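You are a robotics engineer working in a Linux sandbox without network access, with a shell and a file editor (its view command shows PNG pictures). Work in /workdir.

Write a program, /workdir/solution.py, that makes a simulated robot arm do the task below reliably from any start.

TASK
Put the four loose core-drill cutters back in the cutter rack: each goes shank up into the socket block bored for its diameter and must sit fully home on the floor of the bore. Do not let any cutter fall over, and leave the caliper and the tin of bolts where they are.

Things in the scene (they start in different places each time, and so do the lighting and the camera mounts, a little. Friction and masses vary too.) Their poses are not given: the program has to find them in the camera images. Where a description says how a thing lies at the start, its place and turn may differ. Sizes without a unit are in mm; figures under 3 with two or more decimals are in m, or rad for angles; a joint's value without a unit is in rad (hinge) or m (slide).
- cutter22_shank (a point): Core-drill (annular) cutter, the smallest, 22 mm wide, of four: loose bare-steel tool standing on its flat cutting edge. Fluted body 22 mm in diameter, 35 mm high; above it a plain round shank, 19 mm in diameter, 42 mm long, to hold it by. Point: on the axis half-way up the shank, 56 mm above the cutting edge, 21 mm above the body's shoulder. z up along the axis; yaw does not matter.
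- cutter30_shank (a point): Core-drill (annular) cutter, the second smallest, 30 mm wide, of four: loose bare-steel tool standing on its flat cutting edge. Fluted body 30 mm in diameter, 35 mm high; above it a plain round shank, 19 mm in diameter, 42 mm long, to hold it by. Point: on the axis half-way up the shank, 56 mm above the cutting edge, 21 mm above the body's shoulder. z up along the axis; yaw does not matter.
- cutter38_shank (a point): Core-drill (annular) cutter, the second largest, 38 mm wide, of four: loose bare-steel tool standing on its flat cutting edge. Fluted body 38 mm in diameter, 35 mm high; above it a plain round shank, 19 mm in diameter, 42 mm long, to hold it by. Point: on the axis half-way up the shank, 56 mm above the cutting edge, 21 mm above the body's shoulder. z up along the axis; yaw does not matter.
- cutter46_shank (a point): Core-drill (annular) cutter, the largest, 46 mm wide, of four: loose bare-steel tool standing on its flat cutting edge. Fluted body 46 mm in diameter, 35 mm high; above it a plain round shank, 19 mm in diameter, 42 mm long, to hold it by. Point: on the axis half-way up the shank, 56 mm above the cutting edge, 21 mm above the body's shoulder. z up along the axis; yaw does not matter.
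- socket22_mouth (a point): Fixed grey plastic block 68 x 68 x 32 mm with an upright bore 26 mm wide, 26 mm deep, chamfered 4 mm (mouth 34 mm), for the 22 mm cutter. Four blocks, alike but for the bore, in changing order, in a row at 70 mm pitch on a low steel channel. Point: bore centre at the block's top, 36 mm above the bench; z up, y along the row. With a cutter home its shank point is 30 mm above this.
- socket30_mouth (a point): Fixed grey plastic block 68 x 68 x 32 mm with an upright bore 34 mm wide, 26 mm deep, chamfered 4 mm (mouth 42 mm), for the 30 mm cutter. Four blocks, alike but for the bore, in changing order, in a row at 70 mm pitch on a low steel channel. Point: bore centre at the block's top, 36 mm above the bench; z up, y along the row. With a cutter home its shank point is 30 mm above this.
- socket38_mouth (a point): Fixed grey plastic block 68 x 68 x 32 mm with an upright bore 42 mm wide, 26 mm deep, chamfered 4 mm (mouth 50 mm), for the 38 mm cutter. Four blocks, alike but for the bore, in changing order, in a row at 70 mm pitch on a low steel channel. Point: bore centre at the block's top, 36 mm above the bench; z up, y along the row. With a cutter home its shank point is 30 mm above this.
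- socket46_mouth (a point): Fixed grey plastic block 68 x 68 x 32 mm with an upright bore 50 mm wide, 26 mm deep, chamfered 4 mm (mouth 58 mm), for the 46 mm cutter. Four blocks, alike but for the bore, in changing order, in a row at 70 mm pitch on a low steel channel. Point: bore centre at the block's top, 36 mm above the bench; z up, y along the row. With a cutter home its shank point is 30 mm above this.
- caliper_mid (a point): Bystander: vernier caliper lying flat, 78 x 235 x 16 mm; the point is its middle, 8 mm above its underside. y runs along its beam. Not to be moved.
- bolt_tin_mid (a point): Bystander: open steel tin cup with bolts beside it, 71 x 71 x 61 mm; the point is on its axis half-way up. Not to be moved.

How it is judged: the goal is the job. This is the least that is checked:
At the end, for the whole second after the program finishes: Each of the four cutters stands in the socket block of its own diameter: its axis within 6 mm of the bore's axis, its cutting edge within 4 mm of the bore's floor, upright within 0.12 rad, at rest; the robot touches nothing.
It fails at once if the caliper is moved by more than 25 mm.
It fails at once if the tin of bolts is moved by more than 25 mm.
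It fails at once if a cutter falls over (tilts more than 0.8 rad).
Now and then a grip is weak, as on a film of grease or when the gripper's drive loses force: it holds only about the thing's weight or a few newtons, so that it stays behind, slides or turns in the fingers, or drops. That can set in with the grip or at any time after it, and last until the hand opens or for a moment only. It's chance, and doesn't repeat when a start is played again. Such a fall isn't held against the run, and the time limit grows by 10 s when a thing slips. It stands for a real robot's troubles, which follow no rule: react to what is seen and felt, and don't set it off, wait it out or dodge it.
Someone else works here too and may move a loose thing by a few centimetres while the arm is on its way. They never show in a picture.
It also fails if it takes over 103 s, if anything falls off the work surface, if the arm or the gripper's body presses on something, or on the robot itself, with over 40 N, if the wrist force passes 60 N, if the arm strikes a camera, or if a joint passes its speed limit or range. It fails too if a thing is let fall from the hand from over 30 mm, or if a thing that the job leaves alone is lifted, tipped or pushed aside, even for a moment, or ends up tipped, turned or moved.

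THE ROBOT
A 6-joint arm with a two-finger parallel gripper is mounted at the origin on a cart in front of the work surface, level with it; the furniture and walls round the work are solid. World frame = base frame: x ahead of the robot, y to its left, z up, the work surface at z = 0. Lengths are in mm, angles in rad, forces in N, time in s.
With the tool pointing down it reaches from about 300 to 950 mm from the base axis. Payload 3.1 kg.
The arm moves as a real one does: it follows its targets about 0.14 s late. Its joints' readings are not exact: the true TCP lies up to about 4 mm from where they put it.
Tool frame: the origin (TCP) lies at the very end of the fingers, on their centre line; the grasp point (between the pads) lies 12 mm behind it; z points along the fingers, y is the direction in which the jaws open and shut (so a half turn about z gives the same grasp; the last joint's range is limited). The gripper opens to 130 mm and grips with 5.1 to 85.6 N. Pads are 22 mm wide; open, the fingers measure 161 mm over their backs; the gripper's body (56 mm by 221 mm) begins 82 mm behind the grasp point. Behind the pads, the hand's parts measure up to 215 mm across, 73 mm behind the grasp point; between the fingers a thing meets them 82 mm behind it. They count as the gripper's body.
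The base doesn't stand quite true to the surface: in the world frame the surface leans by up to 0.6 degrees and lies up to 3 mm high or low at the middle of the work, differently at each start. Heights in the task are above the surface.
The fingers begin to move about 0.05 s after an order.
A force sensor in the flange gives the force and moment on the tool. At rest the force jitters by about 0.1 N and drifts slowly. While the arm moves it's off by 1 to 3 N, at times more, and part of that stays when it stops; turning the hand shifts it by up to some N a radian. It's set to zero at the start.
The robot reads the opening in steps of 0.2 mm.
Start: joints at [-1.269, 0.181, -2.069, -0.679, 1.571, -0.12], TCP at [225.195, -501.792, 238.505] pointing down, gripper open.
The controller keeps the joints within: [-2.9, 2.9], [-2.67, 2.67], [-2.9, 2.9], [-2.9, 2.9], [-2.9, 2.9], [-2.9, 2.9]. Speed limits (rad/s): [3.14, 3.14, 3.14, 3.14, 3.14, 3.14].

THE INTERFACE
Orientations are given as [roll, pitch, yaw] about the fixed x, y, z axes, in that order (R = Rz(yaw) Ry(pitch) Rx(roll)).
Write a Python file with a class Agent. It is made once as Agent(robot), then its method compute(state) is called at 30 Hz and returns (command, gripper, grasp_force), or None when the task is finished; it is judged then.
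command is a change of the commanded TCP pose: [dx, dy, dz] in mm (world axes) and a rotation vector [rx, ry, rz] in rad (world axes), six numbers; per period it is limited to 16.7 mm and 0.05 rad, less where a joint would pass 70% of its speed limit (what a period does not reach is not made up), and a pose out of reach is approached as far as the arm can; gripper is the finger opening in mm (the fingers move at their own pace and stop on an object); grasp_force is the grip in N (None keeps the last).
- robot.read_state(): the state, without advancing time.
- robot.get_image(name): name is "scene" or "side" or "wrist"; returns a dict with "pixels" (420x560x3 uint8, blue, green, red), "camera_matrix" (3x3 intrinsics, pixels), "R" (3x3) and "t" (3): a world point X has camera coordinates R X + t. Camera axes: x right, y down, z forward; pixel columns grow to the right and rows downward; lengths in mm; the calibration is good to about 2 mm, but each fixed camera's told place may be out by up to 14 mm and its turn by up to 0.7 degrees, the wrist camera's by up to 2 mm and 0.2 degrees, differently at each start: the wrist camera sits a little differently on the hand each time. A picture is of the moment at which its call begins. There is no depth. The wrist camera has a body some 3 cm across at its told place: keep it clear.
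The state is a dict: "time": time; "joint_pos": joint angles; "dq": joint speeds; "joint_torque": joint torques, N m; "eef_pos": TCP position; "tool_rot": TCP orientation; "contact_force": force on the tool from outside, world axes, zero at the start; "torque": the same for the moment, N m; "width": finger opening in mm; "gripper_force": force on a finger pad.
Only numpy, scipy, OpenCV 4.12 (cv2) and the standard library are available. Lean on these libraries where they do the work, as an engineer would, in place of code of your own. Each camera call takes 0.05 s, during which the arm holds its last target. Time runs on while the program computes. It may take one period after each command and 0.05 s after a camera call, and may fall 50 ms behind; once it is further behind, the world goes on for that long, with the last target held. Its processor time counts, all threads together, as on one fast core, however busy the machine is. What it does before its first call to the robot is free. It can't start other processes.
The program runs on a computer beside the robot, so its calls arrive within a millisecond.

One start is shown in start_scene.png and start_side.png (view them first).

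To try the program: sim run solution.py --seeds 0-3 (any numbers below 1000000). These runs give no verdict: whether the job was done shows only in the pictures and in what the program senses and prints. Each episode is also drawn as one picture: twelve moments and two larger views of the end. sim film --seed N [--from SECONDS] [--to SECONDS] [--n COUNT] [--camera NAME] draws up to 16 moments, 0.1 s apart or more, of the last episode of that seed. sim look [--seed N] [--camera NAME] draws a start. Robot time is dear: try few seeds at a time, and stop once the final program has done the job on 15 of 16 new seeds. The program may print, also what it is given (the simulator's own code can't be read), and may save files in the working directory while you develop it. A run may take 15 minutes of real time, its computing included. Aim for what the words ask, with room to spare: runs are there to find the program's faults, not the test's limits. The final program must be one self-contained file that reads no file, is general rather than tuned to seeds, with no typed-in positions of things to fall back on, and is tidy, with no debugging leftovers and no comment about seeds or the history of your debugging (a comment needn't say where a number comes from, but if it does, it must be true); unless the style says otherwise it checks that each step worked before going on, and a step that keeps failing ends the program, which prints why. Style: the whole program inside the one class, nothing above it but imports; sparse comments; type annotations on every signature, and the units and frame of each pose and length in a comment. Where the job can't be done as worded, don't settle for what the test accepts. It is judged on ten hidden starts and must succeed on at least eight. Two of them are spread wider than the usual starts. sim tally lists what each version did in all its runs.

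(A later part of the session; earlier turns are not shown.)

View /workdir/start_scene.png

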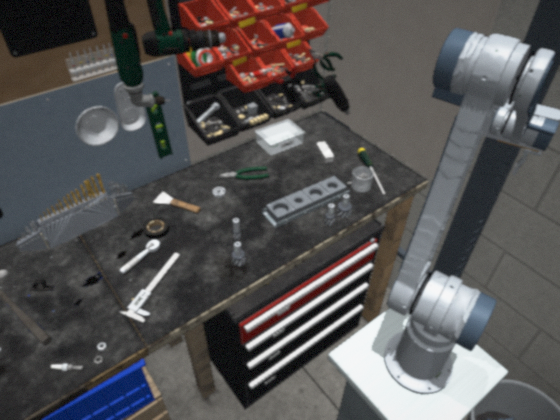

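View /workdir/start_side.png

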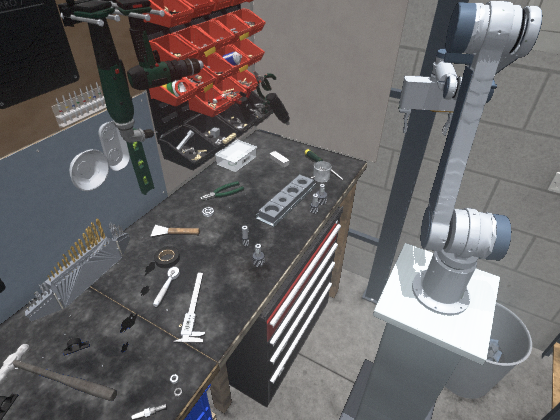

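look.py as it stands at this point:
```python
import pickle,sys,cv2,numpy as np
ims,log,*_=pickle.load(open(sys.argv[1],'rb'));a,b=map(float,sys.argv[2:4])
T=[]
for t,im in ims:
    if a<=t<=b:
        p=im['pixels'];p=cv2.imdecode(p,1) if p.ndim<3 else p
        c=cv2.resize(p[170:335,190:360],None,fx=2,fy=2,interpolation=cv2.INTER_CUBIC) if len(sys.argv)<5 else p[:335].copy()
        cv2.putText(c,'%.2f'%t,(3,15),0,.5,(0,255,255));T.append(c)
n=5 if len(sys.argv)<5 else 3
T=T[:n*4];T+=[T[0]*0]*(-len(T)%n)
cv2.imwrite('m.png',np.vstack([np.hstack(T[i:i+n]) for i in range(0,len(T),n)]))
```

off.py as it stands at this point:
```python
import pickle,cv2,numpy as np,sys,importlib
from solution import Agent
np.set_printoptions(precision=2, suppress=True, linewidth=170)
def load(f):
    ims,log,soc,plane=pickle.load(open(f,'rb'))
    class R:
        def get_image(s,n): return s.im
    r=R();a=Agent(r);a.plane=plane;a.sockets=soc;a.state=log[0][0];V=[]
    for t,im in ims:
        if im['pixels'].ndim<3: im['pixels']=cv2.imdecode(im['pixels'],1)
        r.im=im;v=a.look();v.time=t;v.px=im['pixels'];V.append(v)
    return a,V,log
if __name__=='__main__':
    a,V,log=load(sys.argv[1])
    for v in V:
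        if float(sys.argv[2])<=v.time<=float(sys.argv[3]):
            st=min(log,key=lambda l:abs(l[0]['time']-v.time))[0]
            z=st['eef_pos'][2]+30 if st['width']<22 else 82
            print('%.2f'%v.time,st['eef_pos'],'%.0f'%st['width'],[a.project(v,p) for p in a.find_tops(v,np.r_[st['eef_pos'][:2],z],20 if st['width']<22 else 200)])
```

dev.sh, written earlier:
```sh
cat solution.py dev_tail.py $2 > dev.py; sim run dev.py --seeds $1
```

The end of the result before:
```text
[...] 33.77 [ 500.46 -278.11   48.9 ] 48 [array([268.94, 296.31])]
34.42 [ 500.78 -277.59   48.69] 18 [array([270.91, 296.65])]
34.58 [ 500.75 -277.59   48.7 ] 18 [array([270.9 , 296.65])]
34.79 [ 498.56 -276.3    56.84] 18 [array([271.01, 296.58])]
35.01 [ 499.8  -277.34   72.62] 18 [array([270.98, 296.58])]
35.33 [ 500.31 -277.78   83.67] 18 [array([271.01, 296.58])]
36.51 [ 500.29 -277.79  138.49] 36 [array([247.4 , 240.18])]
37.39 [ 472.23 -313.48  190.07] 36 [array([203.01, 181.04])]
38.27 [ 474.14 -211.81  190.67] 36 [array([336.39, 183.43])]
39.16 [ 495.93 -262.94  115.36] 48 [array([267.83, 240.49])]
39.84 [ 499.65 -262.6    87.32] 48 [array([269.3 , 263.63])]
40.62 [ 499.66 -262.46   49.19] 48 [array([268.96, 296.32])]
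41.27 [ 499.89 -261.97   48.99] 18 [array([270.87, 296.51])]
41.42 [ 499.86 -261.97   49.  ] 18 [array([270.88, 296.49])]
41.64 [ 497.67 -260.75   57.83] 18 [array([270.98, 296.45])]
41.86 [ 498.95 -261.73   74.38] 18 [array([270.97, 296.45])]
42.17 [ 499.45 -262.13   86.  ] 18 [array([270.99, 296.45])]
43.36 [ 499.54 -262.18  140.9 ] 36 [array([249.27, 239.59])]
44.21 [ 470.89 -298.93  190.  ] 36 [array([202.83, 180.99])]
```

```bash
cd /workdir; sh dev.sh 1-4
```

```text
seed 1: ran (65.14 s, 2.64 s of it while the program computed)
  peaks (forces smoothed over 0.04 s; joint_speed as a share of its limit): {'wrist_N': 11.3, 'joint_speed': 0.35}
  printed:
     10.3 s: plane [ 2.12 -0.43 -2.84] rack [652.25  60.27   0.17] tin [ 635. -340.]
       cut {22: array([ 495.84, -185.98,   79.43]), 46: array([498.35, -84.06,  79.14]), 38: array([497.78,  47.58,  78.77]), 30: array([502.21, 231.29,  78.24])}
       soc {22: array([670.51, -43.13,  37.94]), 38: array([658.34,  25.8 ,  37.75]), 30: array([646.17,  94.74,  37.55]), 46: array([633.99, 163.67,  37.36])}
     16.0 s:    pick 38 True d [1.67 1.92 0.  ] w 18.444 yaw 0.17 off [-0.59  0.46 29.79] h 47.0
     17.5 s: cutter 38 slipped
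     19.2 s:    lowered 5.73 tgt 3.07 F [-1.24  3.9  12.31]
     22.2 s: cutter 38 is not home yet
     22.2 s:    home err [-110.81   19.23  -10.9 ]
     25.2 s:    pick 38 True d [0.81 1.81 0.  ] w 18.444 yaw 0.17 off [-0.67  0.41 29.8 ] h 47.0
     27.4 s:    mouth corr [0.5  0.45 0.  ] held err [0.75 1.86] slide 0.06300618817810223
     30.2 s:    lowered -1.32 tgt -4.25 F [-0.83  4.42  9.47]
     31.3 s: cutter 38 is home
     31.3 s:    home err [ 1.84 -0.75  0.  ]
     34.7 s:    pick 30 True d [1.25 1.64 0.  ] w 18.444 yaw 0.17 off [-0.77  0.51 29.8 ] h 47.0
     37.3 s:    mouth corr [0.35 0.57 0.  ] held err [0.66 0.51] slide 0.12351212454896719
     40.1 s:    lowered -1.01 tgt -3.75 F [-0.42  3.9   9.44]
     41.5 s: cutter 30 is home
     41.5 s:    home err [ 1.35  0.49 -0.  ]
     45.0 s:    pick 22 True d [ 1.76  1.69 -0.  ] w 18.444 yaw 0.17 off [-0.62  0.49 29.78] h 47.0
     48.0 s:    mouth corr [0.53 0.29 0.  ] held err [0.85 0.79] slide 0.15412418081909196
     50.8 s:    lowered -0.40 tgt -3.25 F [ 0.07  4.07 10.26]
     52.0 s: cutter 22 is home
     52.0 s:    home err [1.32 0.14 0.  ]
     55.2 s:    pick 46 True d [1.27 2.66 0.  ] w 18.444 yaw 0.17 off [-0.75  0.34 29.76] h 47.0
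     58.7 s:    mouth corr [0.02 0.66 0.  ] held err [0.68 1.16] slide 0.10220011476663682
     61.5 s:    lowered 0.23 tgt -2.75 F [-1.08  3.69  9.7 ]
     62.6 s: cutter 46 is home
     62.6 s:    home err [1.25 0.32 0.  ]
     62.6 s: all four cutters are home
    data/r_652_60.pkl
seed 2: ran (56.26 s, 2.39 s of it while the program computed)
  peaks (forces smoothed over 0.04 s; joint_speed as a share of its limit): {'wrist_N': 11.65, 'joint_speed': 0.33}; upsets: ['cutter22 was moved 19 mm at 12.8 s']
  printed:
     10.2 s: plane [-1.39  3.69  3.31] rack [ 631.7  -110.02   -0.17] tin [ 627.5 -342.5]
       cut {30: array([ 522.3 , -145.7 ,   77.05]), 22: array([549.24, -95.54,  77.32]), 46: array([561.71,  76.41,  77.93]), 38: array([527.59, 301.49,  78.55])}
       soc {46: array([ 614.22, -213.55,   36.34]), 22: array([ 625.87, -144.53,   36.62]), 30: array([637.53, -75.51,  36.91]), 38: array([649.18,  -6.49,  37.19])}
     13.4 s: cutter 22 has moved
     16.4 s:    pick 22 True d [ 19.2  -10.69   0.  ] w 18.602999999999998 yaw 0.18 off [ 0.14 -1.33 29.6 ] h 47.0
     18.4 s:    mouth corr [0.57 0.8  0.  ] held err [ 0.78 -0.5 ] slide 0.011827189109836012
     21.2 s:    lowered -0.23 tgt -3.25 F [-1.4   2.19  9.89]
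     22.3 s: cutter 22 is home
     22.3 s:    home err [ 1.29 -0.54  0.  ]
     25.3 s:    pick 30 True d [ 1.27 -2.51 -0.  ] w 18.444 yaw -0.17 off [-0.51 -1.13 29.61] h 47.0
     27.6 s:    mouth corr [0.44 0.9  0.  ] held err [ 0.22 -0.22] slide 0.102462678034861
     30.3 s:    lowered 0.28 tgt -2.75 F [-1.81  1.8  10.82]
     31.4 s: cutter 30 is home
     31.4 s:    home err [ 0.11 -0.12  0.  ]
     34.6 s:    pick 46 True d [ 1.18 -1.91  0.  ] w 18.444 yaw -0.17 off [-0.67 -1.01 29.54] h 47.0
     38.2 s:    mouth corr [0.54 0.63 0.  ] held err [ 0.68 -1.02] slide 0.13148268856075332
     41.0 s:    lowered -0.92 tgt -4.25 F [-2.02  6.11 10.55]
     42.1 s: cutter 46 is home
     42.1 s:    home err [ 1.05 -2.41  0.  ]
     46.0 s:    pick 38 True d [ 0.56 -1.57  0.  ] w 18.444 yaw -0.17 off [-0.88 -1.   29.53] h 47.0
     49.7 s:    mouth corr [0.36 1.09 0.  ] held err [0.78 0.61] slide 0.028394738419365177
     52.7 s:    lowered -1.41 tgt -4.75 F [-2.78  2.57 10.46]
     53.8 s: cutter 38 is home
     53.8 s:    home err [ 1.71 -2.1   0.  ]
     53.8 s: all four cutters are home
    data/r_631_-110.pkl
seed 3: ran (57.4 s, 2.85 s of it while the program computed)
  peaks (forces smoothed over 0.04 s; joint_speed as a share of its limit): {'wrist_N': 12.97, 'joint_speed': 0.56}; upsets: ['cutter22 was moved 25 mm at 4.0 s']
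  printed:
     10.3 s: plane [-5.67 10.18  1.61] rack [673.57  -2.35   0.03] tin [ 607.5 -322.5]
       cut {30: array([ 525.82, -304.5 ,   76.19]), 38: array([ 509.81, -111.21,   76.34]), 22: array([567.15, 156.8 ,  77.36]), 46: array([560.03, 198.45,  77.35])}
       soc {30: array([ 676.68, -107.3 ,   37.37]), 46: array([674.61, -37.33,  37.52]), 22: array([672.54,  32.64,  37.66]), 38: array([670.46, 102.61,  37.81])}
     16.2 s:    pick 22 True d [-1.52 -1.32  0.  ] w 18.444 yaw -1.37 off [-1.12  0.23 29.69] h 47.0
     18.8 s:    mouth corr [0.59 0.21 0.  ] held err [-0.07  0.65] slide 0.07930617139702259
     21.9 s:    lowered -0.23 tgt -3.25 F [-3.34 -1.57 12.77]
     23.0 s: cutter 22 is home
     23.0 s:    home err [-1.01  1.26 -0.  ]
     26.3 s:    pick 38 True d [ 2.25 -1.82 -0.  ] w 18.444 yaw 0.03 off [-0.12 -0.87 29.69] h 47.0
     29.6 s:    mouth corr [0.48 0.57 0.  ] held err [ 0.49 -0.36] slide 0.1092712515084585
     32.3 s:    lowered 0.44 tgt -2.75 F [-4.03  0.21  9.41]
     33.4 s: cutter 38 is home
     33.4 s:    home err [ 0.6  -0.38  0.  ]
     36.4 s:    pick 46 True d [2.94 0.88 0.  ] w 18.444 yaw 0.03 off [-0.25 -0.88 29.63] h 47.0
     39.7 s:    mouth corr [0.54 0.24 0.  ] held err [0.65 1.85] slide 0.08369024930722271
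     43.1 s:    lowered -0.37 tgt -3.25 F [-4.56  1.79  8.18]
     44.2 s: cutter 46 is home
     44.2 s:    home err [ 0.37 -2.08  0.  ]
     47.6 s:    pick 30 True d [ 2.17 -1.21  0.  ] w 18.444 yaw 0.03 off [-0.18 -0.98 29.66] h 47.0
     50.6 s:    mouth corr [0.57 0.33 0.  ] held err [0.91 0.44] slide 0.07481353012452417
     53.4 s:    lowered 0.16 tgt -2.75 F [-3.45  0.98  8.75]
     54.6 s: cutter 30 is home
     54.6 s:    home err [0.83 0.09 0.  ]
     54.6 s: all four cutters are home
    data/r_673_-2.pkl
seed 4: ran (57.45 s, 2.38 s of it while the program computed)
  peaks (forces smoothed over 0.04 s; joint_speed as a share of its limit): {'wrist_N': 11.34, 'joint_speed': 0.37}
  printed:
     10.4 s: plane [ 3.37 -0.34 -2.13] rack [681.19 -18.93  -0.17] tin [ 505. -340.]
       cut {46: array([ 612.12, -327.48,   80.86]), 38: array([491.38, -11.86,  80.23]), 22: array([597.75,  -0.52,  80.16]), 30: array([595.84, 295.92,  79.53])}
       soc {30: array([ 663.37, -122.41,   39.44]), 22: array([675.25, -53.42,  39.28]), 38: array([687.13,  15.56,  39.13]), 46: array([699.  ,  84.55,  38.97])}
     15.6 s:    pick 22 True d [ 1.83 -0.39  0.  ] w 18.444 yaw -0.17 off [-0.39 -0.81 29.81] h 47.0
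     17.5 s:    mouth corr [ 0.44 -0.04  0.  ] held err [0.66 0.45] slide 0.08731083453997844
     20.3 s:    lowered -0.14 tgt -3.25 F [-0.46 -0.38 11.42]
     21.4 s: cutter 22 is home
     21.4 s:    home err [0.86 0.93 0.  ]
     24.7 s:    pick 38 True d [ 1.82 -0.32  0.  ] w 18.444 yaw -0.17 off [-0.44 -0.76 29.78] h 47.0
     27.3 s:    mouth corr [0.32 0.18 0.  ] held err [0.61 0.08] slide 0.20588572967051225
     30.0 s:    lowered -0.14 tgt -2.25 F [ 0.68 -1.2   6.53]
     31.1 s: cutter 38 is home
     31.1 s:    home err [0.33 0.52 0.  ]
     34.6 s:    pick 30 True d [ 1.43  0.05 -0.  ] w 18.444 yaw -0.17 off [-0.48 -0.77 29.74] h 47.0
     39.1 s:    mouth corr [ 0.26 -0.11  0.  ] held err [0.55 0.18] slide 0.036370788039105775
     41.9 s:    lowered -0.57 tgt -3.25 F [ 0.92 -0.46  9.2 ]
     43.0 s: cutter 30 is home
     43.0 s:    home err [0.85 0.7  0.  ]
     46.1 s:    pick 46 True d [ 1.22 -0.82  0.  ] w 18.444 yaw -0.17 off [-0.45 -0.75 29.73] h 47.0
     51.1 s:    mouth corr [0.28 0.32 0.  ] held err [0.55 0.72] slide 0.186127471923899
     53.8 s:    lowered -0.44 tgt -3.25 F [ 0.32 -0.63  8.68]
     54.9 s: cutter 46 is home
     54.9 s:    home err [0.78 0.97 0.  ]
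     54.9 s: all four cutters are home
    data/r_681_-18.pkl
seed 1 drawn, picture: /workdir/pics/film_11_1.png
seed 2 drawn, picture: /workdir/pics/film_11_2.png
seed 3 drawn, picture: /workdir/pics/film_11_3.png
seed 4 drawn, picture: /workdir/pics/film_11_4.png
4 run
```

```bash
cd /workdir; python3 look.py data/r_652_60.pkl 15 23; python3 off.py data/r_652_60.pkl 15 21; python3 - <<'E'
import pickle,numpy as np
np.set_printoptions(precision=2, suppress=True, linewidth=160)
ims,log,*_=pickle.load(open('/workdir/data/r_652_60.pkl','rb'))
for st,tg,o in log:
    if 15.9<st['time']<19.4: print('%.2f'%st['time'],tg,st['eef_pos'],st['contact_force'],o,'%.1f %.1f'%(st['width'],st['gripper_force']))
E
```

View /workdir/m.png

View /workdir/pics/film_11_1.png

```text
15.35 [500.16  48.35  49.19] 48 [array([266.67, 294.59])]
16.00 [500.03  49.04  48.97] 18 [array([266.06, 294.79])]
16.15 [499.96  49.05  49.  ] 18 [array([266.03, 294.79])]
16.37 [497.87  48.77  58.28] 18 [array([266.05, 294.75])]
16.58 [499.24  48.88  74.23] 18 [array([266.06, 294.75])]
16.93 [503.31  50.01  95.14] 18 [array([266.07, 294.73])]
17.15 [526.59  48.82  96.99] 18 [array([266.54, 288.73])]
17.47 [546.58  44.24  96.42] 18 [array([266.52, 288.77])]
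20.42 [545.85  44.81 112.31] 36 [array([268.67, 241.14])]
15.93 [499.24  48.37  48.77] [500.07  48.99  48.96] [ 1.22  5.03 -0.6 ] 0.0 18.4 20.0
15.97 [499.24  48.37  48.77] [500.05  49.    48.97] [ 1.41  4.78 -0.48] 0.0 18.4 20.0
16.00 [499.24  48.37  48.77] [500.03  49.04  48.97] [ 1.27  4.16 -0.2 ] 0.0 18.4 20.0
16.08 [499.24  48.37  50.24] [500.02  49.04  48.96] [1.23 4.42 0.02] 0.0 18.4 20.0
16.12 [499.24  48.37  53.19] [500.03  49.04  48.97] [ 1.16  4.5  -0.06] 0.0 18.4 20.0
16.15 [499.24  48.37  56.14] [499.96  49.05  49.  ] [ 2.12  4.73 -2.13] 0.0 18.4 20.0
16.23 [499.24  48.37  59.09] [498.64  48.74  51.15] [ 1.09  4.31 -2.38] 0.0 18.4 20.0
16.27 [499.24  48.37  62.04] [498.32  48.73  52.42] [ 1.38  4.99 -3.09] 0.0 18.4 20.0
16.30 [499.24  48.37  64.99] [497.8   48.82  53.77] [ 0.86  5.34 -4.  ] 0.0 18.4 20.0
16.33 [499.24  48.37  67.94] [497.64  48.79  55.74] [ 1.06  4.36 -3.74] 0.0 18.4 20.0
16.37 [499.24  48.37  70.89] [497.87  48.77  58.28] [ 0.86  4.23 -3.55] 0.0 18.4 20.0
16.45 [499.24  48.37  73.84] [499.08  48.77  65.53] [ 1.63  4.78 -2.02] 0.0 18.4 20.0
16.48 [499.24  48.37  76.79] [499.47  48.84  67.75] [ 1.54  4.3  -2.98] 0.0 18.4 20.0
16.52 [499.24  48.37  79.74] [499.38  48.89  69.66] [ 0.79  4.74 -3.28] 0.0 18.4 20.0
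16.55 [499.24  48.37  82.69] [499.23  48.87  71.76] [ 0.89  4.52 -3.73] 0.0 18.4 20.0
16.58 [499.24  48.37  85.64] [499.24  48.88  74.23] [ 1.09  4.44 -3.54] 0.0 18.4 20.0
16.67 [499.24  48.37  88.59] [499.87  48.89  81.07] [ 0.84  3.88 -1.57] 0.0 18.4 20.0
16.70 [499.24  48.37  91.54] [500.12  48.99  83.15] [ 1.66  4.41 -2.45] 0.0 18.4 20.0
16.73 [499.24  48.37  94.49] [499.91  49.05  84.94] [ 1.4   4.82 -3.25] 0.0 18.4 20.0
16.77 [499.24  48.37  95.97] [499.65  49.04  86.94] [ 1.24  4.2  -3.81] 0.0 18.4 20.0
16.80 [500.    48.36  95.97] [499.64  49.05  89.28] [ 0.77  4.38 -2.97] 0.0 18.4 20.0
16.83 [502.78  48.33  95.97] [499.93  49.08  91.63] [ 0.93  4.83 -2.66] 0.0 18.4 20.0
16.87 [507.57  48.24  95.96] [500.49  49.22  93.47] [ 0.95  4.66 -2.18] 0.0 18.4 20.0
16.90 [513.13  48.03  95.96] [501.46  49.52  94.55] [ 0.05  4.07 -2.3 ] 0.0 18.4 20.0
16.93 [518.68  47.71  95.96] [503.31  50.01  95.14] [ 0.03  4.59 -3.24] 0.0 18.4 20.0
17.02 [524.22  47.26  95.96] [512.6   50.71  97.25] [ 2.57  4.04 -1.06] 0.0 18.4 20.0
17.05 [529.75  46.68  95.96] [515.9   50.24  97.75] [ 1.23  4.79 -0.46] 0.0 18.4 20.0
17.08 [535.26  45.98  95.96] [518.77  49.77  97.42] [-0.02  4.44 -3.41] 0.0 18.4 20.0
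17.12 [540.76  45.17  95.96] [522.24  49.31  97.09] [-0.24  4.83 -3.3 ] 0.0 18.4 20.0
17.15 [546.24  44.21  95.96] [526.59  48.82  96.99] [ 0.72  5.54 -2.99] 0.0 18.4 20.0
17.23 [546.24  44.21  95.96] [538.61  47.25  97.26] [ 3.25  4.47 -3.08] 0.0 18.4 20.0
17.27 [546.24  44.21  95.96] [542.03  46.47  97.44] [ 2.87  3.94 -2.52] 0.0 18.4 20.0
17.30 [546.24  44.21  95.96] [544.16  45.63  97.37] [ 2.65  4.27 -2.7 ] 0.0 18.4 20.0
17.33 [546.24  44.21  95.96] [545.35  44.71  97.14] [ 1.82  4.37 -3.58] 0.0 18.4 20.0
17.37 [546.24  44.21  95.96] [545.97  43.9   96.88] [ 2.24  2.42 -3.5 ] 0.0 18.4 20.0
17.40 [546.24  44.21  95.96] [546.27  44.1   96.66] [ 1.58  4.53 -3.02] 0.0 18.4 20.0
17.43 [546.24  44.21  95.96] [546.45  44.21  96.51] [ 1.32  4.7  -2.79] 0.0 18.4 20.0
17.47 [546.24  44.21  95.96] [546.58  44.24  96.42] [ 1.45  4.74 -2.73] 0.0 18.4 20.0
17.55 [546.24  44.21  95.15] [546.79  44.19  96.31] [ 1.26  4.68 -2.8 ] 0.0 18.4 20.0
17.58 [546.24  44.21  93.53] [546.84  44.12  96.24] [ 1.52  4.69 -2.31] 0.0 18.4 20.0
17.62 [546.24  44.21  91.9 ] [546.8   44.1   95.91] [ 1.2   4.9  -1.83] 0.0 18.4 20.0
17.65 [546.24  44.21  90.28] [546.6   44.15  95.07] [ 0.46  4.11 -2.48] 0.0 18.4 20.0
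17.68 [546.24  44.21  88.66] [546.77  44.26  94.08] [ 0.39  4.61 -3.14] 0.0 18.4 20.0
17.72 [546.24  44.21  87.04] [547.37  44.35  93.22] [ 1.36  5.33 -2.61] 0.0 18.4 20.0
17.75 [546.24  44.21  85.41] [548.05  44.42  92.26] [ 1.69  5.09 -1.8 ] 0.0 18.4 20.0
17.78 [546.24  44.21  83.79] [548.43  44.48  91.03] [ 1.93  5.33 -1.64] 0.0 18.4 20.0
17.82 [546.24  44.21  82.17] [548.44  44.5   89.48] [ 1.54  4.77 -2.33] 0.0 18.4 20.0
17.85 [546.24  44.21  80.55] [548.23  44.51  87.74] [ 2.    4.77 -2.18] 0.0 18.4 20.0
17.88 [546.24  44.21  78.93] [548.    44.54  85.98] [ 1.84  4.75 -2.1 ] 0.0 18.4 20.0
17.92 [546.24  44.21  77.3 ] [547.82  44.57  84.24] [ 1.59  4.65 -2.51] 0.0 18.4 20.0
17.95 [546.24  44.21  75.68] [547.69  44.57  82.55] [ 1.06  4.62 -2.76] 0.0 18.4 20.0
17.98 [546.24  44.21  74.06] [547.59  44.59  80.88] [ 0.69  4.53 -2.73] 0.0 18.4 20.0
18.02 [546.24  44.21  72.44] [547.5   44.59  79.21] [ 1.04  4.63 -2.36] 0.0 18.4 20.0
18.05 [546.24  44.21  70.81] [547.43  44.61  77.56] [ 1.56  4.73 -2.51] 0.0 18.4 20.0
18.08 [546.24  44.21  69.19] [547.36  44.62  75.91] [ 1.5   4.56 -2.53] 0.0 18.4 20.0
18.12 [546.24  44.21  67.57] [547.31  44.63  74.27] [ 2.09  3.94 -2.05] 0.0 18.4 20.0
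18.15 [546.24  44.21  65.95] [547.28  44.62  72.63] [ 1.67  4.36 -2.22] 0.0 18.4 20.0
18.18 [546.24  44.21  64.32] [547.24  44.64  71.  ] [ 1.57  4.4  -2.06] 0.0 18.4 20.0
18.22 [546.24  44.21  62.7 ] [547.21  44.64  69.37] [ 1.31  3.97 -1.81] 0.0 18.4 20.0
18.25 [546.24  44.21  61.08] [547.19  44.65  67.75] [ 1.83  4.43 -1.98] 0.0 18.4 20.0
18.28 [546.24  44.21  59.46] [547.18  44.65  66.12] [ 1.6   4.79 -1.98] 0.0 18.4 20.0
18.32 [546.24  44.21  58.65] [547.16  44.64  64.5 ] [ 1.54  4.36 -2.5 ] 0.0 18.4 20.0
18.35 [546.24  44.21  58.65] [547.12  44.64  62.89] [ 1.54  4.74 -2.18] 0.0 18.4 20.0
18.38 [546.24  44.21  58.65] [546.98  44.65  61.43] [ 1.26  4.69 -2.61] 0.0 18.4 20.0
18.42 [546.24  44.21  58.65] [546.85  44.65  60.32] [ 0.93  4.47 -3.03] 0.0 18.4 20.0
18.45 [546.24  44.21  58.65] [546.81  44.65  59.64] [ 0.54  4.62 -2.87] 0.0 18.4 20.0
18.48 [546.24  44.21  58.65] [546.88  44.65  59.28] [ 0.91  4.43 -2.66] 0.0 18.4 20.0
18.52 [546.24  44.21  58.65] [546.98  44.66  59.12] [ 1.05  4.56 -2.44] 0.0 18.4 20.0
18.55 [546.24  44.21  58.65] [547.07  44.65  59.04] [ 1.    4.56 -2.45] 0.0 18.4 20.0
18.58 [546.24  44.21  58.65] [547.12  44.64  59.01] [ 1.16  4.43 -2.52] 0.0 18.4 20.0
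18.62 [546.24  44.21  58.4 ] [547.14  44.65  59.  ] [ 1.3   4.66 -2.6 ] 0.0 18.4 20.0
18.65 [546.24  44.21  57.91] [547.16  44.65  58.98] [ 1.11  4.53 -2.46] 0.0 18.4 20.0
18.68 [546.24  44.21  57.42] [547.2   44.64  58.94] [ 1.25  4.45 -2.24] 0.0 18.4 20.0
18.72 [546.24  44.21  56.93] [547.24  44.64  58.77] [ 1.29  4.25 -2.35] 0.0 18.4 20.0
18.75 [546.24  44.21  56.44] [547.24  44.64  58.48] [ 1.38  4.16 -2.21] 0.0 18.4 20.0
18.78 [546.24  44.21  55.95] [547.2   44.65  58.09] [ 0.83  4.59 -2.51] 0.0 18.4 20.0
18.82 [546.24  44.21  55.46] [547.15  44.64  57.63] [ 1.2   4.25 -2.61] 0.0 18.4 20.0
18.85 [546.24  44.21  54.97] [547.12  44.65  57.15] [ 1.71  4.47 -2.22] 0.0 18.4 20.0
18.88 [546.24  44.21  54.48] [547.1   44.65  56.66] [ 1.39  4.04 -2.21] 0.0 18.4 20.0
18.92 [546.24  44.21  53.99] [547.08  44.65  56.17] [ 1.35  3.98 -2.2 ] 0.0 18.4 20.0
18.95 [546.24  44.21  53.5 ] [547.07  44.65  55.67] [ 1.66  3.96 -2.57] 0.0 18.4 20.0
18.98 [546.24  44.21  53.01] [547.06  44.65  55.17] [ 1.3   4.07 -1.74] 0.0 18.4 20.0
19.02 [546.24  44.21  52.52] [547.46  44.7   55.04] [1.3  4.08 1.07] 0.0 18.4 20.0
19.05 [546.24  44.21  52.03] [547.84  44.79  54.92] [1.07 4.47 3.26] 0.0 18.4 20.0
19.08 [546.24  44.21  52.03] [548.19  44.92  54.8 ] [0.33 4.17 6.36] 0.0 18.4 20.0
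19.12 [546.24  44.21  52.03] [548.51  45.05  54.73] [-0.75  4.51  9.17] 0.0 18.4 20.0
19.15 [546.24  44.21  52.03] [548.79  45.2   54.72] [-0.83  3.16 10.16] 0.0 18.4 20.0
19.18 [546.24  44.21  52.03] [548.98  45.23  54.71] [-1.18  3.83 11.17] 0.0 18.4 20.0
19.22 [546.24  44.21  52.03] [549.1   45.24  54.7 ] [-0.83  3.9  11.47] 0.0 18.4 20.0
19.25 [546.24  44.21  52.03] [549.16  45.24  54.69] [-1.24  3.9  12.31] 0.0 18.4 20.0
19.28 [546.24  44.21  52.03] [549.22  45.24  54.7 ] [-0.68  4.08 11.2 ] 36.0 18.4 20.0
19.32 [546.24  44.21  52.03] [549.14  45.33  54.53] [2.66 4.25 2.28] 36.0 19.6 0.0
19.35 [546.24  44.21  52.03] [548.46  45.39  53.74] [ 1.18  4.55 -0.65] 36.0 25.0 0.0
19.38 [546.24  44.21  52.03] [548.17  45.36  53.41] [1.79 4.39 0.3 ] 36.0 30.5 0.0
```

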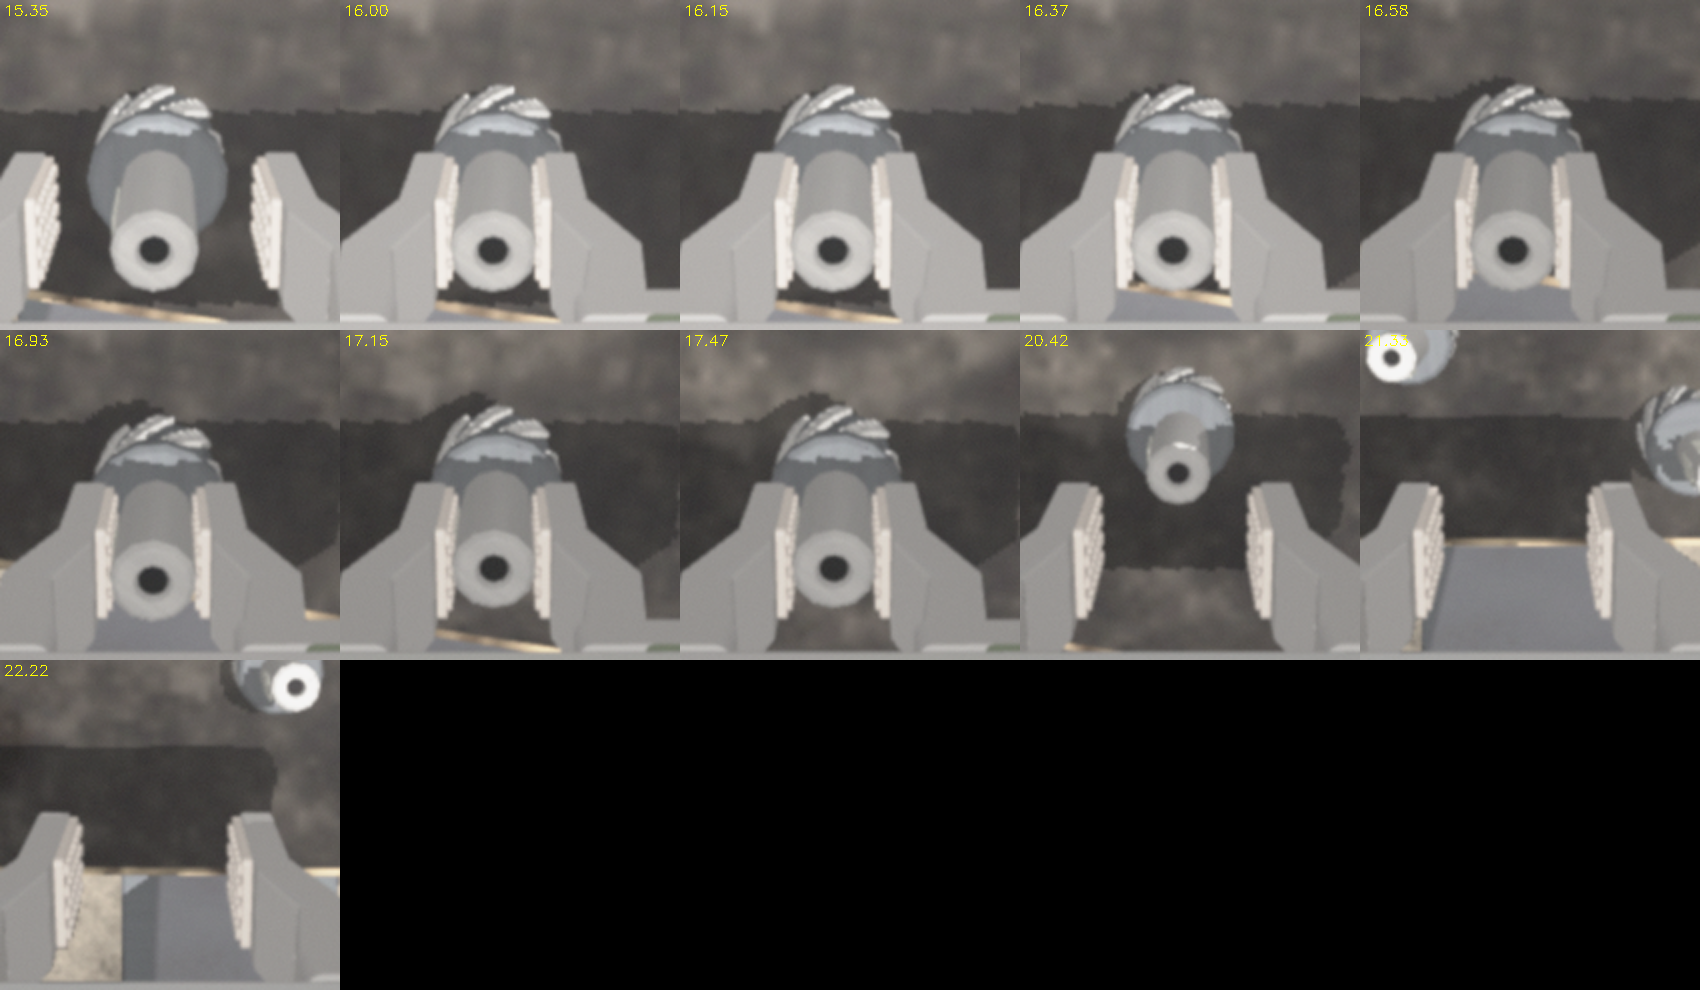

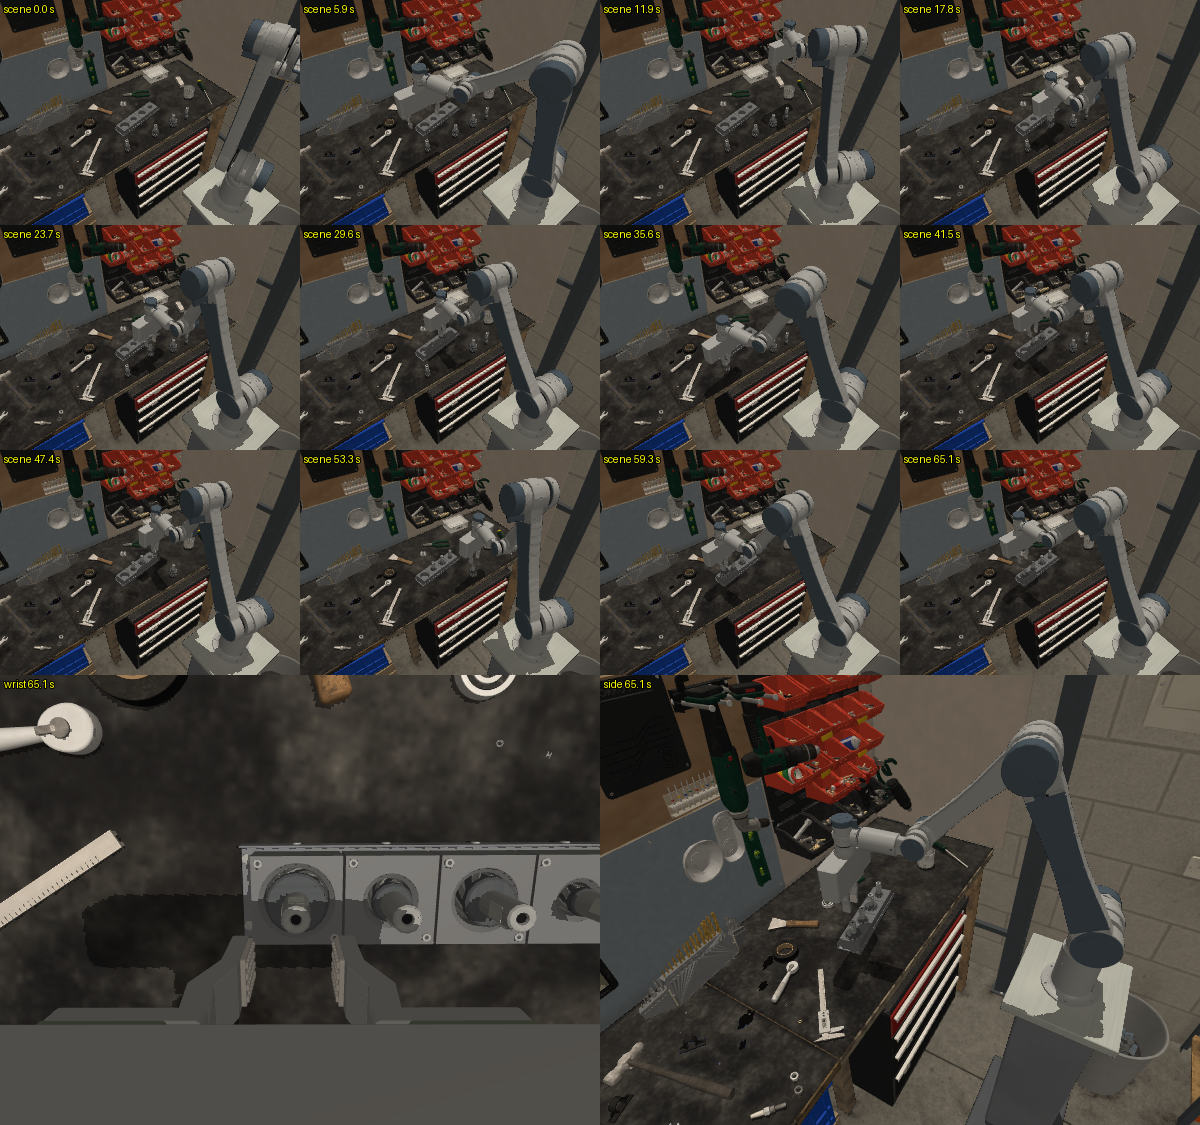

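```bash
cd /workdir; python3 - <<'E'
from off import *
a,V,log=load('data/r_631_-110.pkl')
for st,tg,o in log[::2]:
    if 37.6<st['time']<42.2: print('%.2f'%st['time'],tg,st['eef_pos'],st['contact_force'],o,'%.1f'%(st['width']))
import glob,solution
from scipy.optimize import linear_sum_assignment as L
def spy(m,maximize=False):
    if maximize: print(np.array(m))
    return L(m,maximize=maximize)
solution.linear_sum_assignment=spy
for f in glob.glob('data/r_*'):
    a,V,log=load(f);print(f)
    V=V[:9];T=a.track_tops(V,77.);print([len(t) for t in T])
    print(np.array([np.mean([a.size_scores(v,a.at_height(v,p,77)) for v,p in t],0) for t in T]))
    a.find_rack(V)
    s,c=a.bench_map(V,61,[35]);s[a.rack_gap(c)<20]=0;m=s.max();p=c[np.unravel_index(s.argmax(),s.shape)];s[np.linalg.norm(c-p,axis=-1)<30]=0;print('tin',m,s.max())
E
```

```text
37.66 [ 593.07 -197.36   94.59] [ 578.01 -186.02   94.73] [-1.02  1.26 -3.26] 0.0 18.4
37.77 [ 602.26 -203.7    94.61] [ 591.02 -196.16   94.87] [ 2.33  0.16 -4.23] 0.0 18.4
37.84 [ 611.08 -209.19   94.62] [ 596.62 -200.72   94.84] [-0.47  1.14 -3.11] 0.0 18.4
37.91 [ 614.13 -211.03   94.62] [ 603.3  -205.45   94.6 ] [-0.73  0.96 -3.31] 0.0 18.4
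38.02 [ 614.13 -211.03   94.62] [ 612.01 -211.11   94.95] [ 0.88 -0.1  -3.47] 0.0 18.4
38.09 [ 614.13 -211.03   94.62] [ 613.22 -212.13   94.79] [ 0.12  0.54 -4.06] 0.0 18.4
38.16 [ 614.13 -211.03   94.62] [ 613.86 -211.95   94.72] [ 0.05  0.86 -4.18] 0.0 18.4
38.38 [ 614.25 -211.2    93.82] [ 615.42 -209.46   94.96] [ 0.3   2.14 -3.87] 0.0 18.4
38.44 [ 614.7  -211.88   90.6 ] [ 615.32 -209.86   94.73] [-0.13  0.6  -2.79] 0.0 18.4
38.51 [ 614.81 -212.05   89.79] [ 615.09 -209.95   92.81] [-0.41  1.07 -4.24] 0.0 18.4
38.58 [ 614.81 -212.05   89.79] [ 615.19 -210.25   90.84] [-0.05  1.08 -4.3 ] 0.0 18.4
38.64 [ 614.81 -212.05   89.79] [ 615.36 -210.99   90.17] [-0.05  1.36 -3.93] 0.0 18.4
38.71 [ 614.81 -212.05   89.79] [ 615.47 -211.52   90.04] [-0.11  1.06 -3.6 ] 0.0 18.4
38.77 [ 614.69 -212.24   89.29] [ 615.52 -211.86   90.07] [ 0.02  1.58 -3.52] 0.0 18.4
38.84 [ 614.21 -212.97   87.29] [ 615.65 -212.21   90.08] [-0.31  1.8  -3.44] 0.0 18.4
38.91 [ 614.08 -213.15   86.79] [ 615.91 -212.9    89.59] [-0.06  1.47 -3.4 ] 0.0 18.4
38.98 [ 614.08 -213.15   86.79] [ 615.96 -213.65   88.78] [ 0.15  1.3  -4.  ] 0.0 18.4
39.04 [ 614.08 -213.15   86.79] [ 616.06 -214.06   88.43] [ 0.    1.34 -3.84] 0.0 18.4
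39.11 [ 614.08 -213.15   86.29] [ 615.95 -214.16   88.22] [ 0.14  1.25 -3.93] 0.0 18.4
39.17 [ 614.08 -213.15   84.29] [ 615.69 -214.07   87.8 ] [-0.43  1.28 -3.41] 0.0 18.4
39.24 [ 614.08 -213.15   82.29] [ 615.54 -213.99   86.73] [-0.28  1.02 -3.41] 0.0 18.4
39.31 [ 614.08 -213.15   80.29] [ 615.26 -213.86   84.89] [-0.34  0.56 -3.64] 0.0 18.4
39.38 [ 614.08 -213.15   78.29] [ 615.01 -213.81   82.81] [ 0.28  0.41 -3.17] 0.0 18.4
39.44 [ 614.08 -213.15   76.29] [ 614.92 -213.74   80.77] [ 0.63  1.07 -3.78] 0.0 18.4
39.51 [ 614.08 -213.15   75.79] [ 614.87 -213.7    78.75] [ 0.56  0.85 -4.04] 0.0 18.4
39.58 [ 614.08 -213.15   75.79] [ 614.71 -213.59   77.13] [ 0.02  1.04 -4.32] 0.0 18.4
39.64 [ 614.08 -213.15   75.79] [ 614.71 -213.6    76.47] [ 0.28  1.08 -3.81] 0.0 18.4
39.71 [ 614.08 -213.15   75.01] [ 614.79 -213.65   76.33] [ 0.32  1.07 -3.55] 0.0 18.4
39.77 [ 614.08 -213.15   71.9 ] [ 614.93 -213.72   76.15] [ 0.07  1.19 -3.04] 0.0 18.4
39.84 [ 614.08 -213.15   68.79] [ 615.09 -213.84   74.82] [-0.15  1.34 -3.24] 0.0 18.4
39.91 [ 614.08 -213.15   65.68] [ 614.94 -213.73   72.18] [-0.21  1.37 -3.46] 0.0 18.4
39.98 [ 614.08 -213.15   62.57] [ 614.81 -213.65   69.12] [ 0.56  1.34 -3.41] 0.0 18.4
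40.04 [ 614.08 -213.15   61.79] [ 614.77 -213.6    66.04] [-0.12  1.29 -3.59] 0.0 18.4
40.11 [ 614.08 -213.15   61.79] [ 614.59 -213.47   63.57] [ 1.02  2.34 -4.46] 0.0 18.4
40.17 [ 614.08 -213.15   61.79] [ 614.65 -213.51   62.59] [ 1.21  1.47 -3.64] 0.0 18.4
40.24 [ 614.08 -213.15   61.79] [ 614.75 -213.57   62.34] [ 0.88  1.6  -3.17] 0.0 18.4
40.31 [ 614.08 -213.15   61.04] [ 614.8  -213.59   62.28] [ 1.14  1.54 -3.29] 0.0 18.4
40.38 [ 614.08 -213.15   60.04] [ 614.89 -213.64   62.09] [ 1.26  1.66 -3.  ] 0.0 18.4
40.44 [ 614.08 -213.15   59.04] [ 614.92 -213.66   61.46] [ 0.86  1.8  -3.04] 0.0 18.4
40.51 [ 614.08 -213.15   58.04] [ 614.87 -213.62   60.52] [ 0.41  1.61 -3.52] 0.0 18.4
40.58 [ 614.08 -213.15   57.04] [ 614.84 -213.6    59.52] [ 0.54  2.13 -3.37] 0.0 18.4
40.64 [ 614.08 -213.15   56.04] [ 614.83 -213.58   58.51] [ 0.63  2.66 -3.28] 0.0 18.4
40.71 [ 614.08 -213.15   55.04] [ 614.83 -213.57   57.49] [ 0.67  2.31 -3.25] 0.0 18.4
40.77 [ 614.08 -213.15   54.04] [ 615.22 -213.68   56.97] [0.03 3.37 1.16] 0.0 18.4
40.84 [ 614.08 -213.15   53.54] [ 615.83 -214.04   56.9 ] [-1.98  4.    6.81] 0.0 18.4
40.91 [ 614.08 -213.15   53.54] [ 616.36 -214.16   56.88] [-2.08  5.55  9.61] 0.0 18.4
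40.98 [ 614.08 -213.15   53.54] [ 616.61 -214.21   56.87] [-2.11  5.96 10.14] 0.0 18.4
41.04 [ 614.08 -213.15   53.54] [ 616.69 -214.24   56.86] [-2.05  6.06 10.42] 36.0 18.4
41.11 [ 614.08 -213.15   53.54] [ 615.82 -214.83   55.87] [-0.57  0.59 -0.24] 36.0 25.0
41.17 [ 614.08 -213.15   53.54] [ 615.06 -215.57   55.08] [-0.53  0.8   0.22] 36.0 33.2
41.24 [ 614.08 -213.15   53.54] [ 614.82 -215.79   54.76] [0.02 1.09 0.61] 36.0 35.3
41.31 [ 614.08 -213.15   53.54] [ 614.83 -215.52   54.59] [0.03 0.99 0.33] 36.0 35.8
41.38 [ 614.08 -213.15   53.54] [ 614.98 -214.96   54.5 ] [-0.42  0.85  0.03] 36.0 35.9
41.44 [ 614.08 -213.15   54.08] [ 615.12 -214.12   54.36] [-0.21  0.84  0.16] 36.0 35.9
41.51 [ 614.08 -213.15   60.6 ] [ 614.88 -214.01   54.14] [0.25 0.54 0.6 ] 36.0 35.9
41.58 [ 614.08 -213.15   73.08] [ 613.26 -213.45   54.31] [ 0.5   0.51 -2.55] 36.0 35.9
41.64 [ 614.08 -213.15   86.11] [ 611.83 -212.74   60.14] [-0.55  0.97 -2.13] 36.0 35.9
41.71 [ 614.08 -213.15   99.14] [ 612.07 -212.67   70.86] [-0.14  1.4  -0.46] 36.0 35.9
41.77 [ 614.08 -213.15  109.46] [ 612.65 -212.65   83.36] [-0.07  1.29 -0.93] 36.0 35.9
41.84 [ 614.08 -213.15  112.17] [ 613.23 -212.82   95.62] [-0.28  1.35 -0.06] 36.0 35.9
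41.91 [ 614.08 -213.15  112.17] [ 613.81 -213.08  104.46] [-0.11  1.45  2.18] 36.0 35.9
41.98 [ 614.08 -213.15  112.17] [ 613.81 -213.09  108.48] [-0.34  1.28  0.77] 36.0 35.9
42.04 [ 614.08 -213.15  112.17] [ 613.67 -213.03  109.91] [-0.04  1.21  0.34] 36.0 35.9
42.11 [ 614.08 -213.15  112.17] [ 613.73 -213.06  110.55] [-0.21  1.31  0.04] 36.0 35.9
data/r_673_-2.pkl
[3, 3, 6, 5, 1]
[[0.55 0.87 0.29 0.15]
 [0.55 0.36 0.85 0.34]
 [0.55 0.33 0.22 0.19]
 [0.55 0.16 0.59 0.89]
 [0.55 0.06 0.11 0.09]]
[[1.49 1.66 0.96 0.73]
 [0.78 0.98 1.4  1.63]
 [1.57 0.87 0.5  0.63]
 [0.91 1.4  1.65 0.98]]
tin 0.82259285 0.39996418
data/r_652_60.pkl
[3, 4, 3, 3, 1]
[[0.55 0.38 0.17 0.13]
 [0.55 0.14 0.59 0.98]
 [0.55 0.49 0.88 0.34]
 [0.55 0.89 0.32 0.21]
 [0.55 0.07 0.12 0.07]]
[[1.68 0.95 0.55 0.63]
 [0.93 1.44 1.71 1.01]
 [1.53 1.72 0.95 0.83]
 [0.69 0.94 1.61 1.73]]
tin 0.7673622 0.38759634
data/r_697_-123.pkl
[2, 4, 5, 2, 1]
[[0.55 0.33 0.34 0.88]
 [0.55 0.34 0.17 0.19]
 [0.55 0.53 0.92 0.3 ]
 [0.55 0.83 0.4  0.31]
 [0.55 0.07 0.11 0.08]]
[[0.7  1.02 1.63 1.82]
 [0.96 1.48 1.75 1.09]
 [1.76 1.01 0.56 0.69]
 [1.41 1.76 1.01 0.81]]
tin 0.7144254 0.4686904
data/r_631_-110.pkl
[3, 5, 6, 2, 1]
[[0.55 0.86 0.34 0.17]
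 [0.55 0.25 0.17 0.14]
 [0.55 0.08 0.45 0.85]
 [0.55 0.55 0.95 0.31]
 [0.55 0.07 0.12 0.09]]
[[0.81 1.22 1.49 1.8 ]
 [1.63 0.92 0.51 0.66]
 [1.31 1.72 0.97 0.83]
 [1.04 1.36 1.69 1.06]]
tin 0.7291606 0.411939
data/r_681_-18.pkl
[4, 3, 7, 4, 1]
[[0.55 0.14 0.79 0.98]
 [0.55 0.68 0.97 0.24]
 [0.55 0.31 0.2  0.19]
 [0.55 0.94 0.31 0.2 ]
 [0.55 0.07 0.12 0.1 ]]
[[1.56 1.77 1.   0.79]
 [1.75 1.   0.57 0.64]
 [0.96 1.5  1.8  1.09]
 [0.7  1.06 1.6  1.82]]
tin 0.79136395 0.34836492
```

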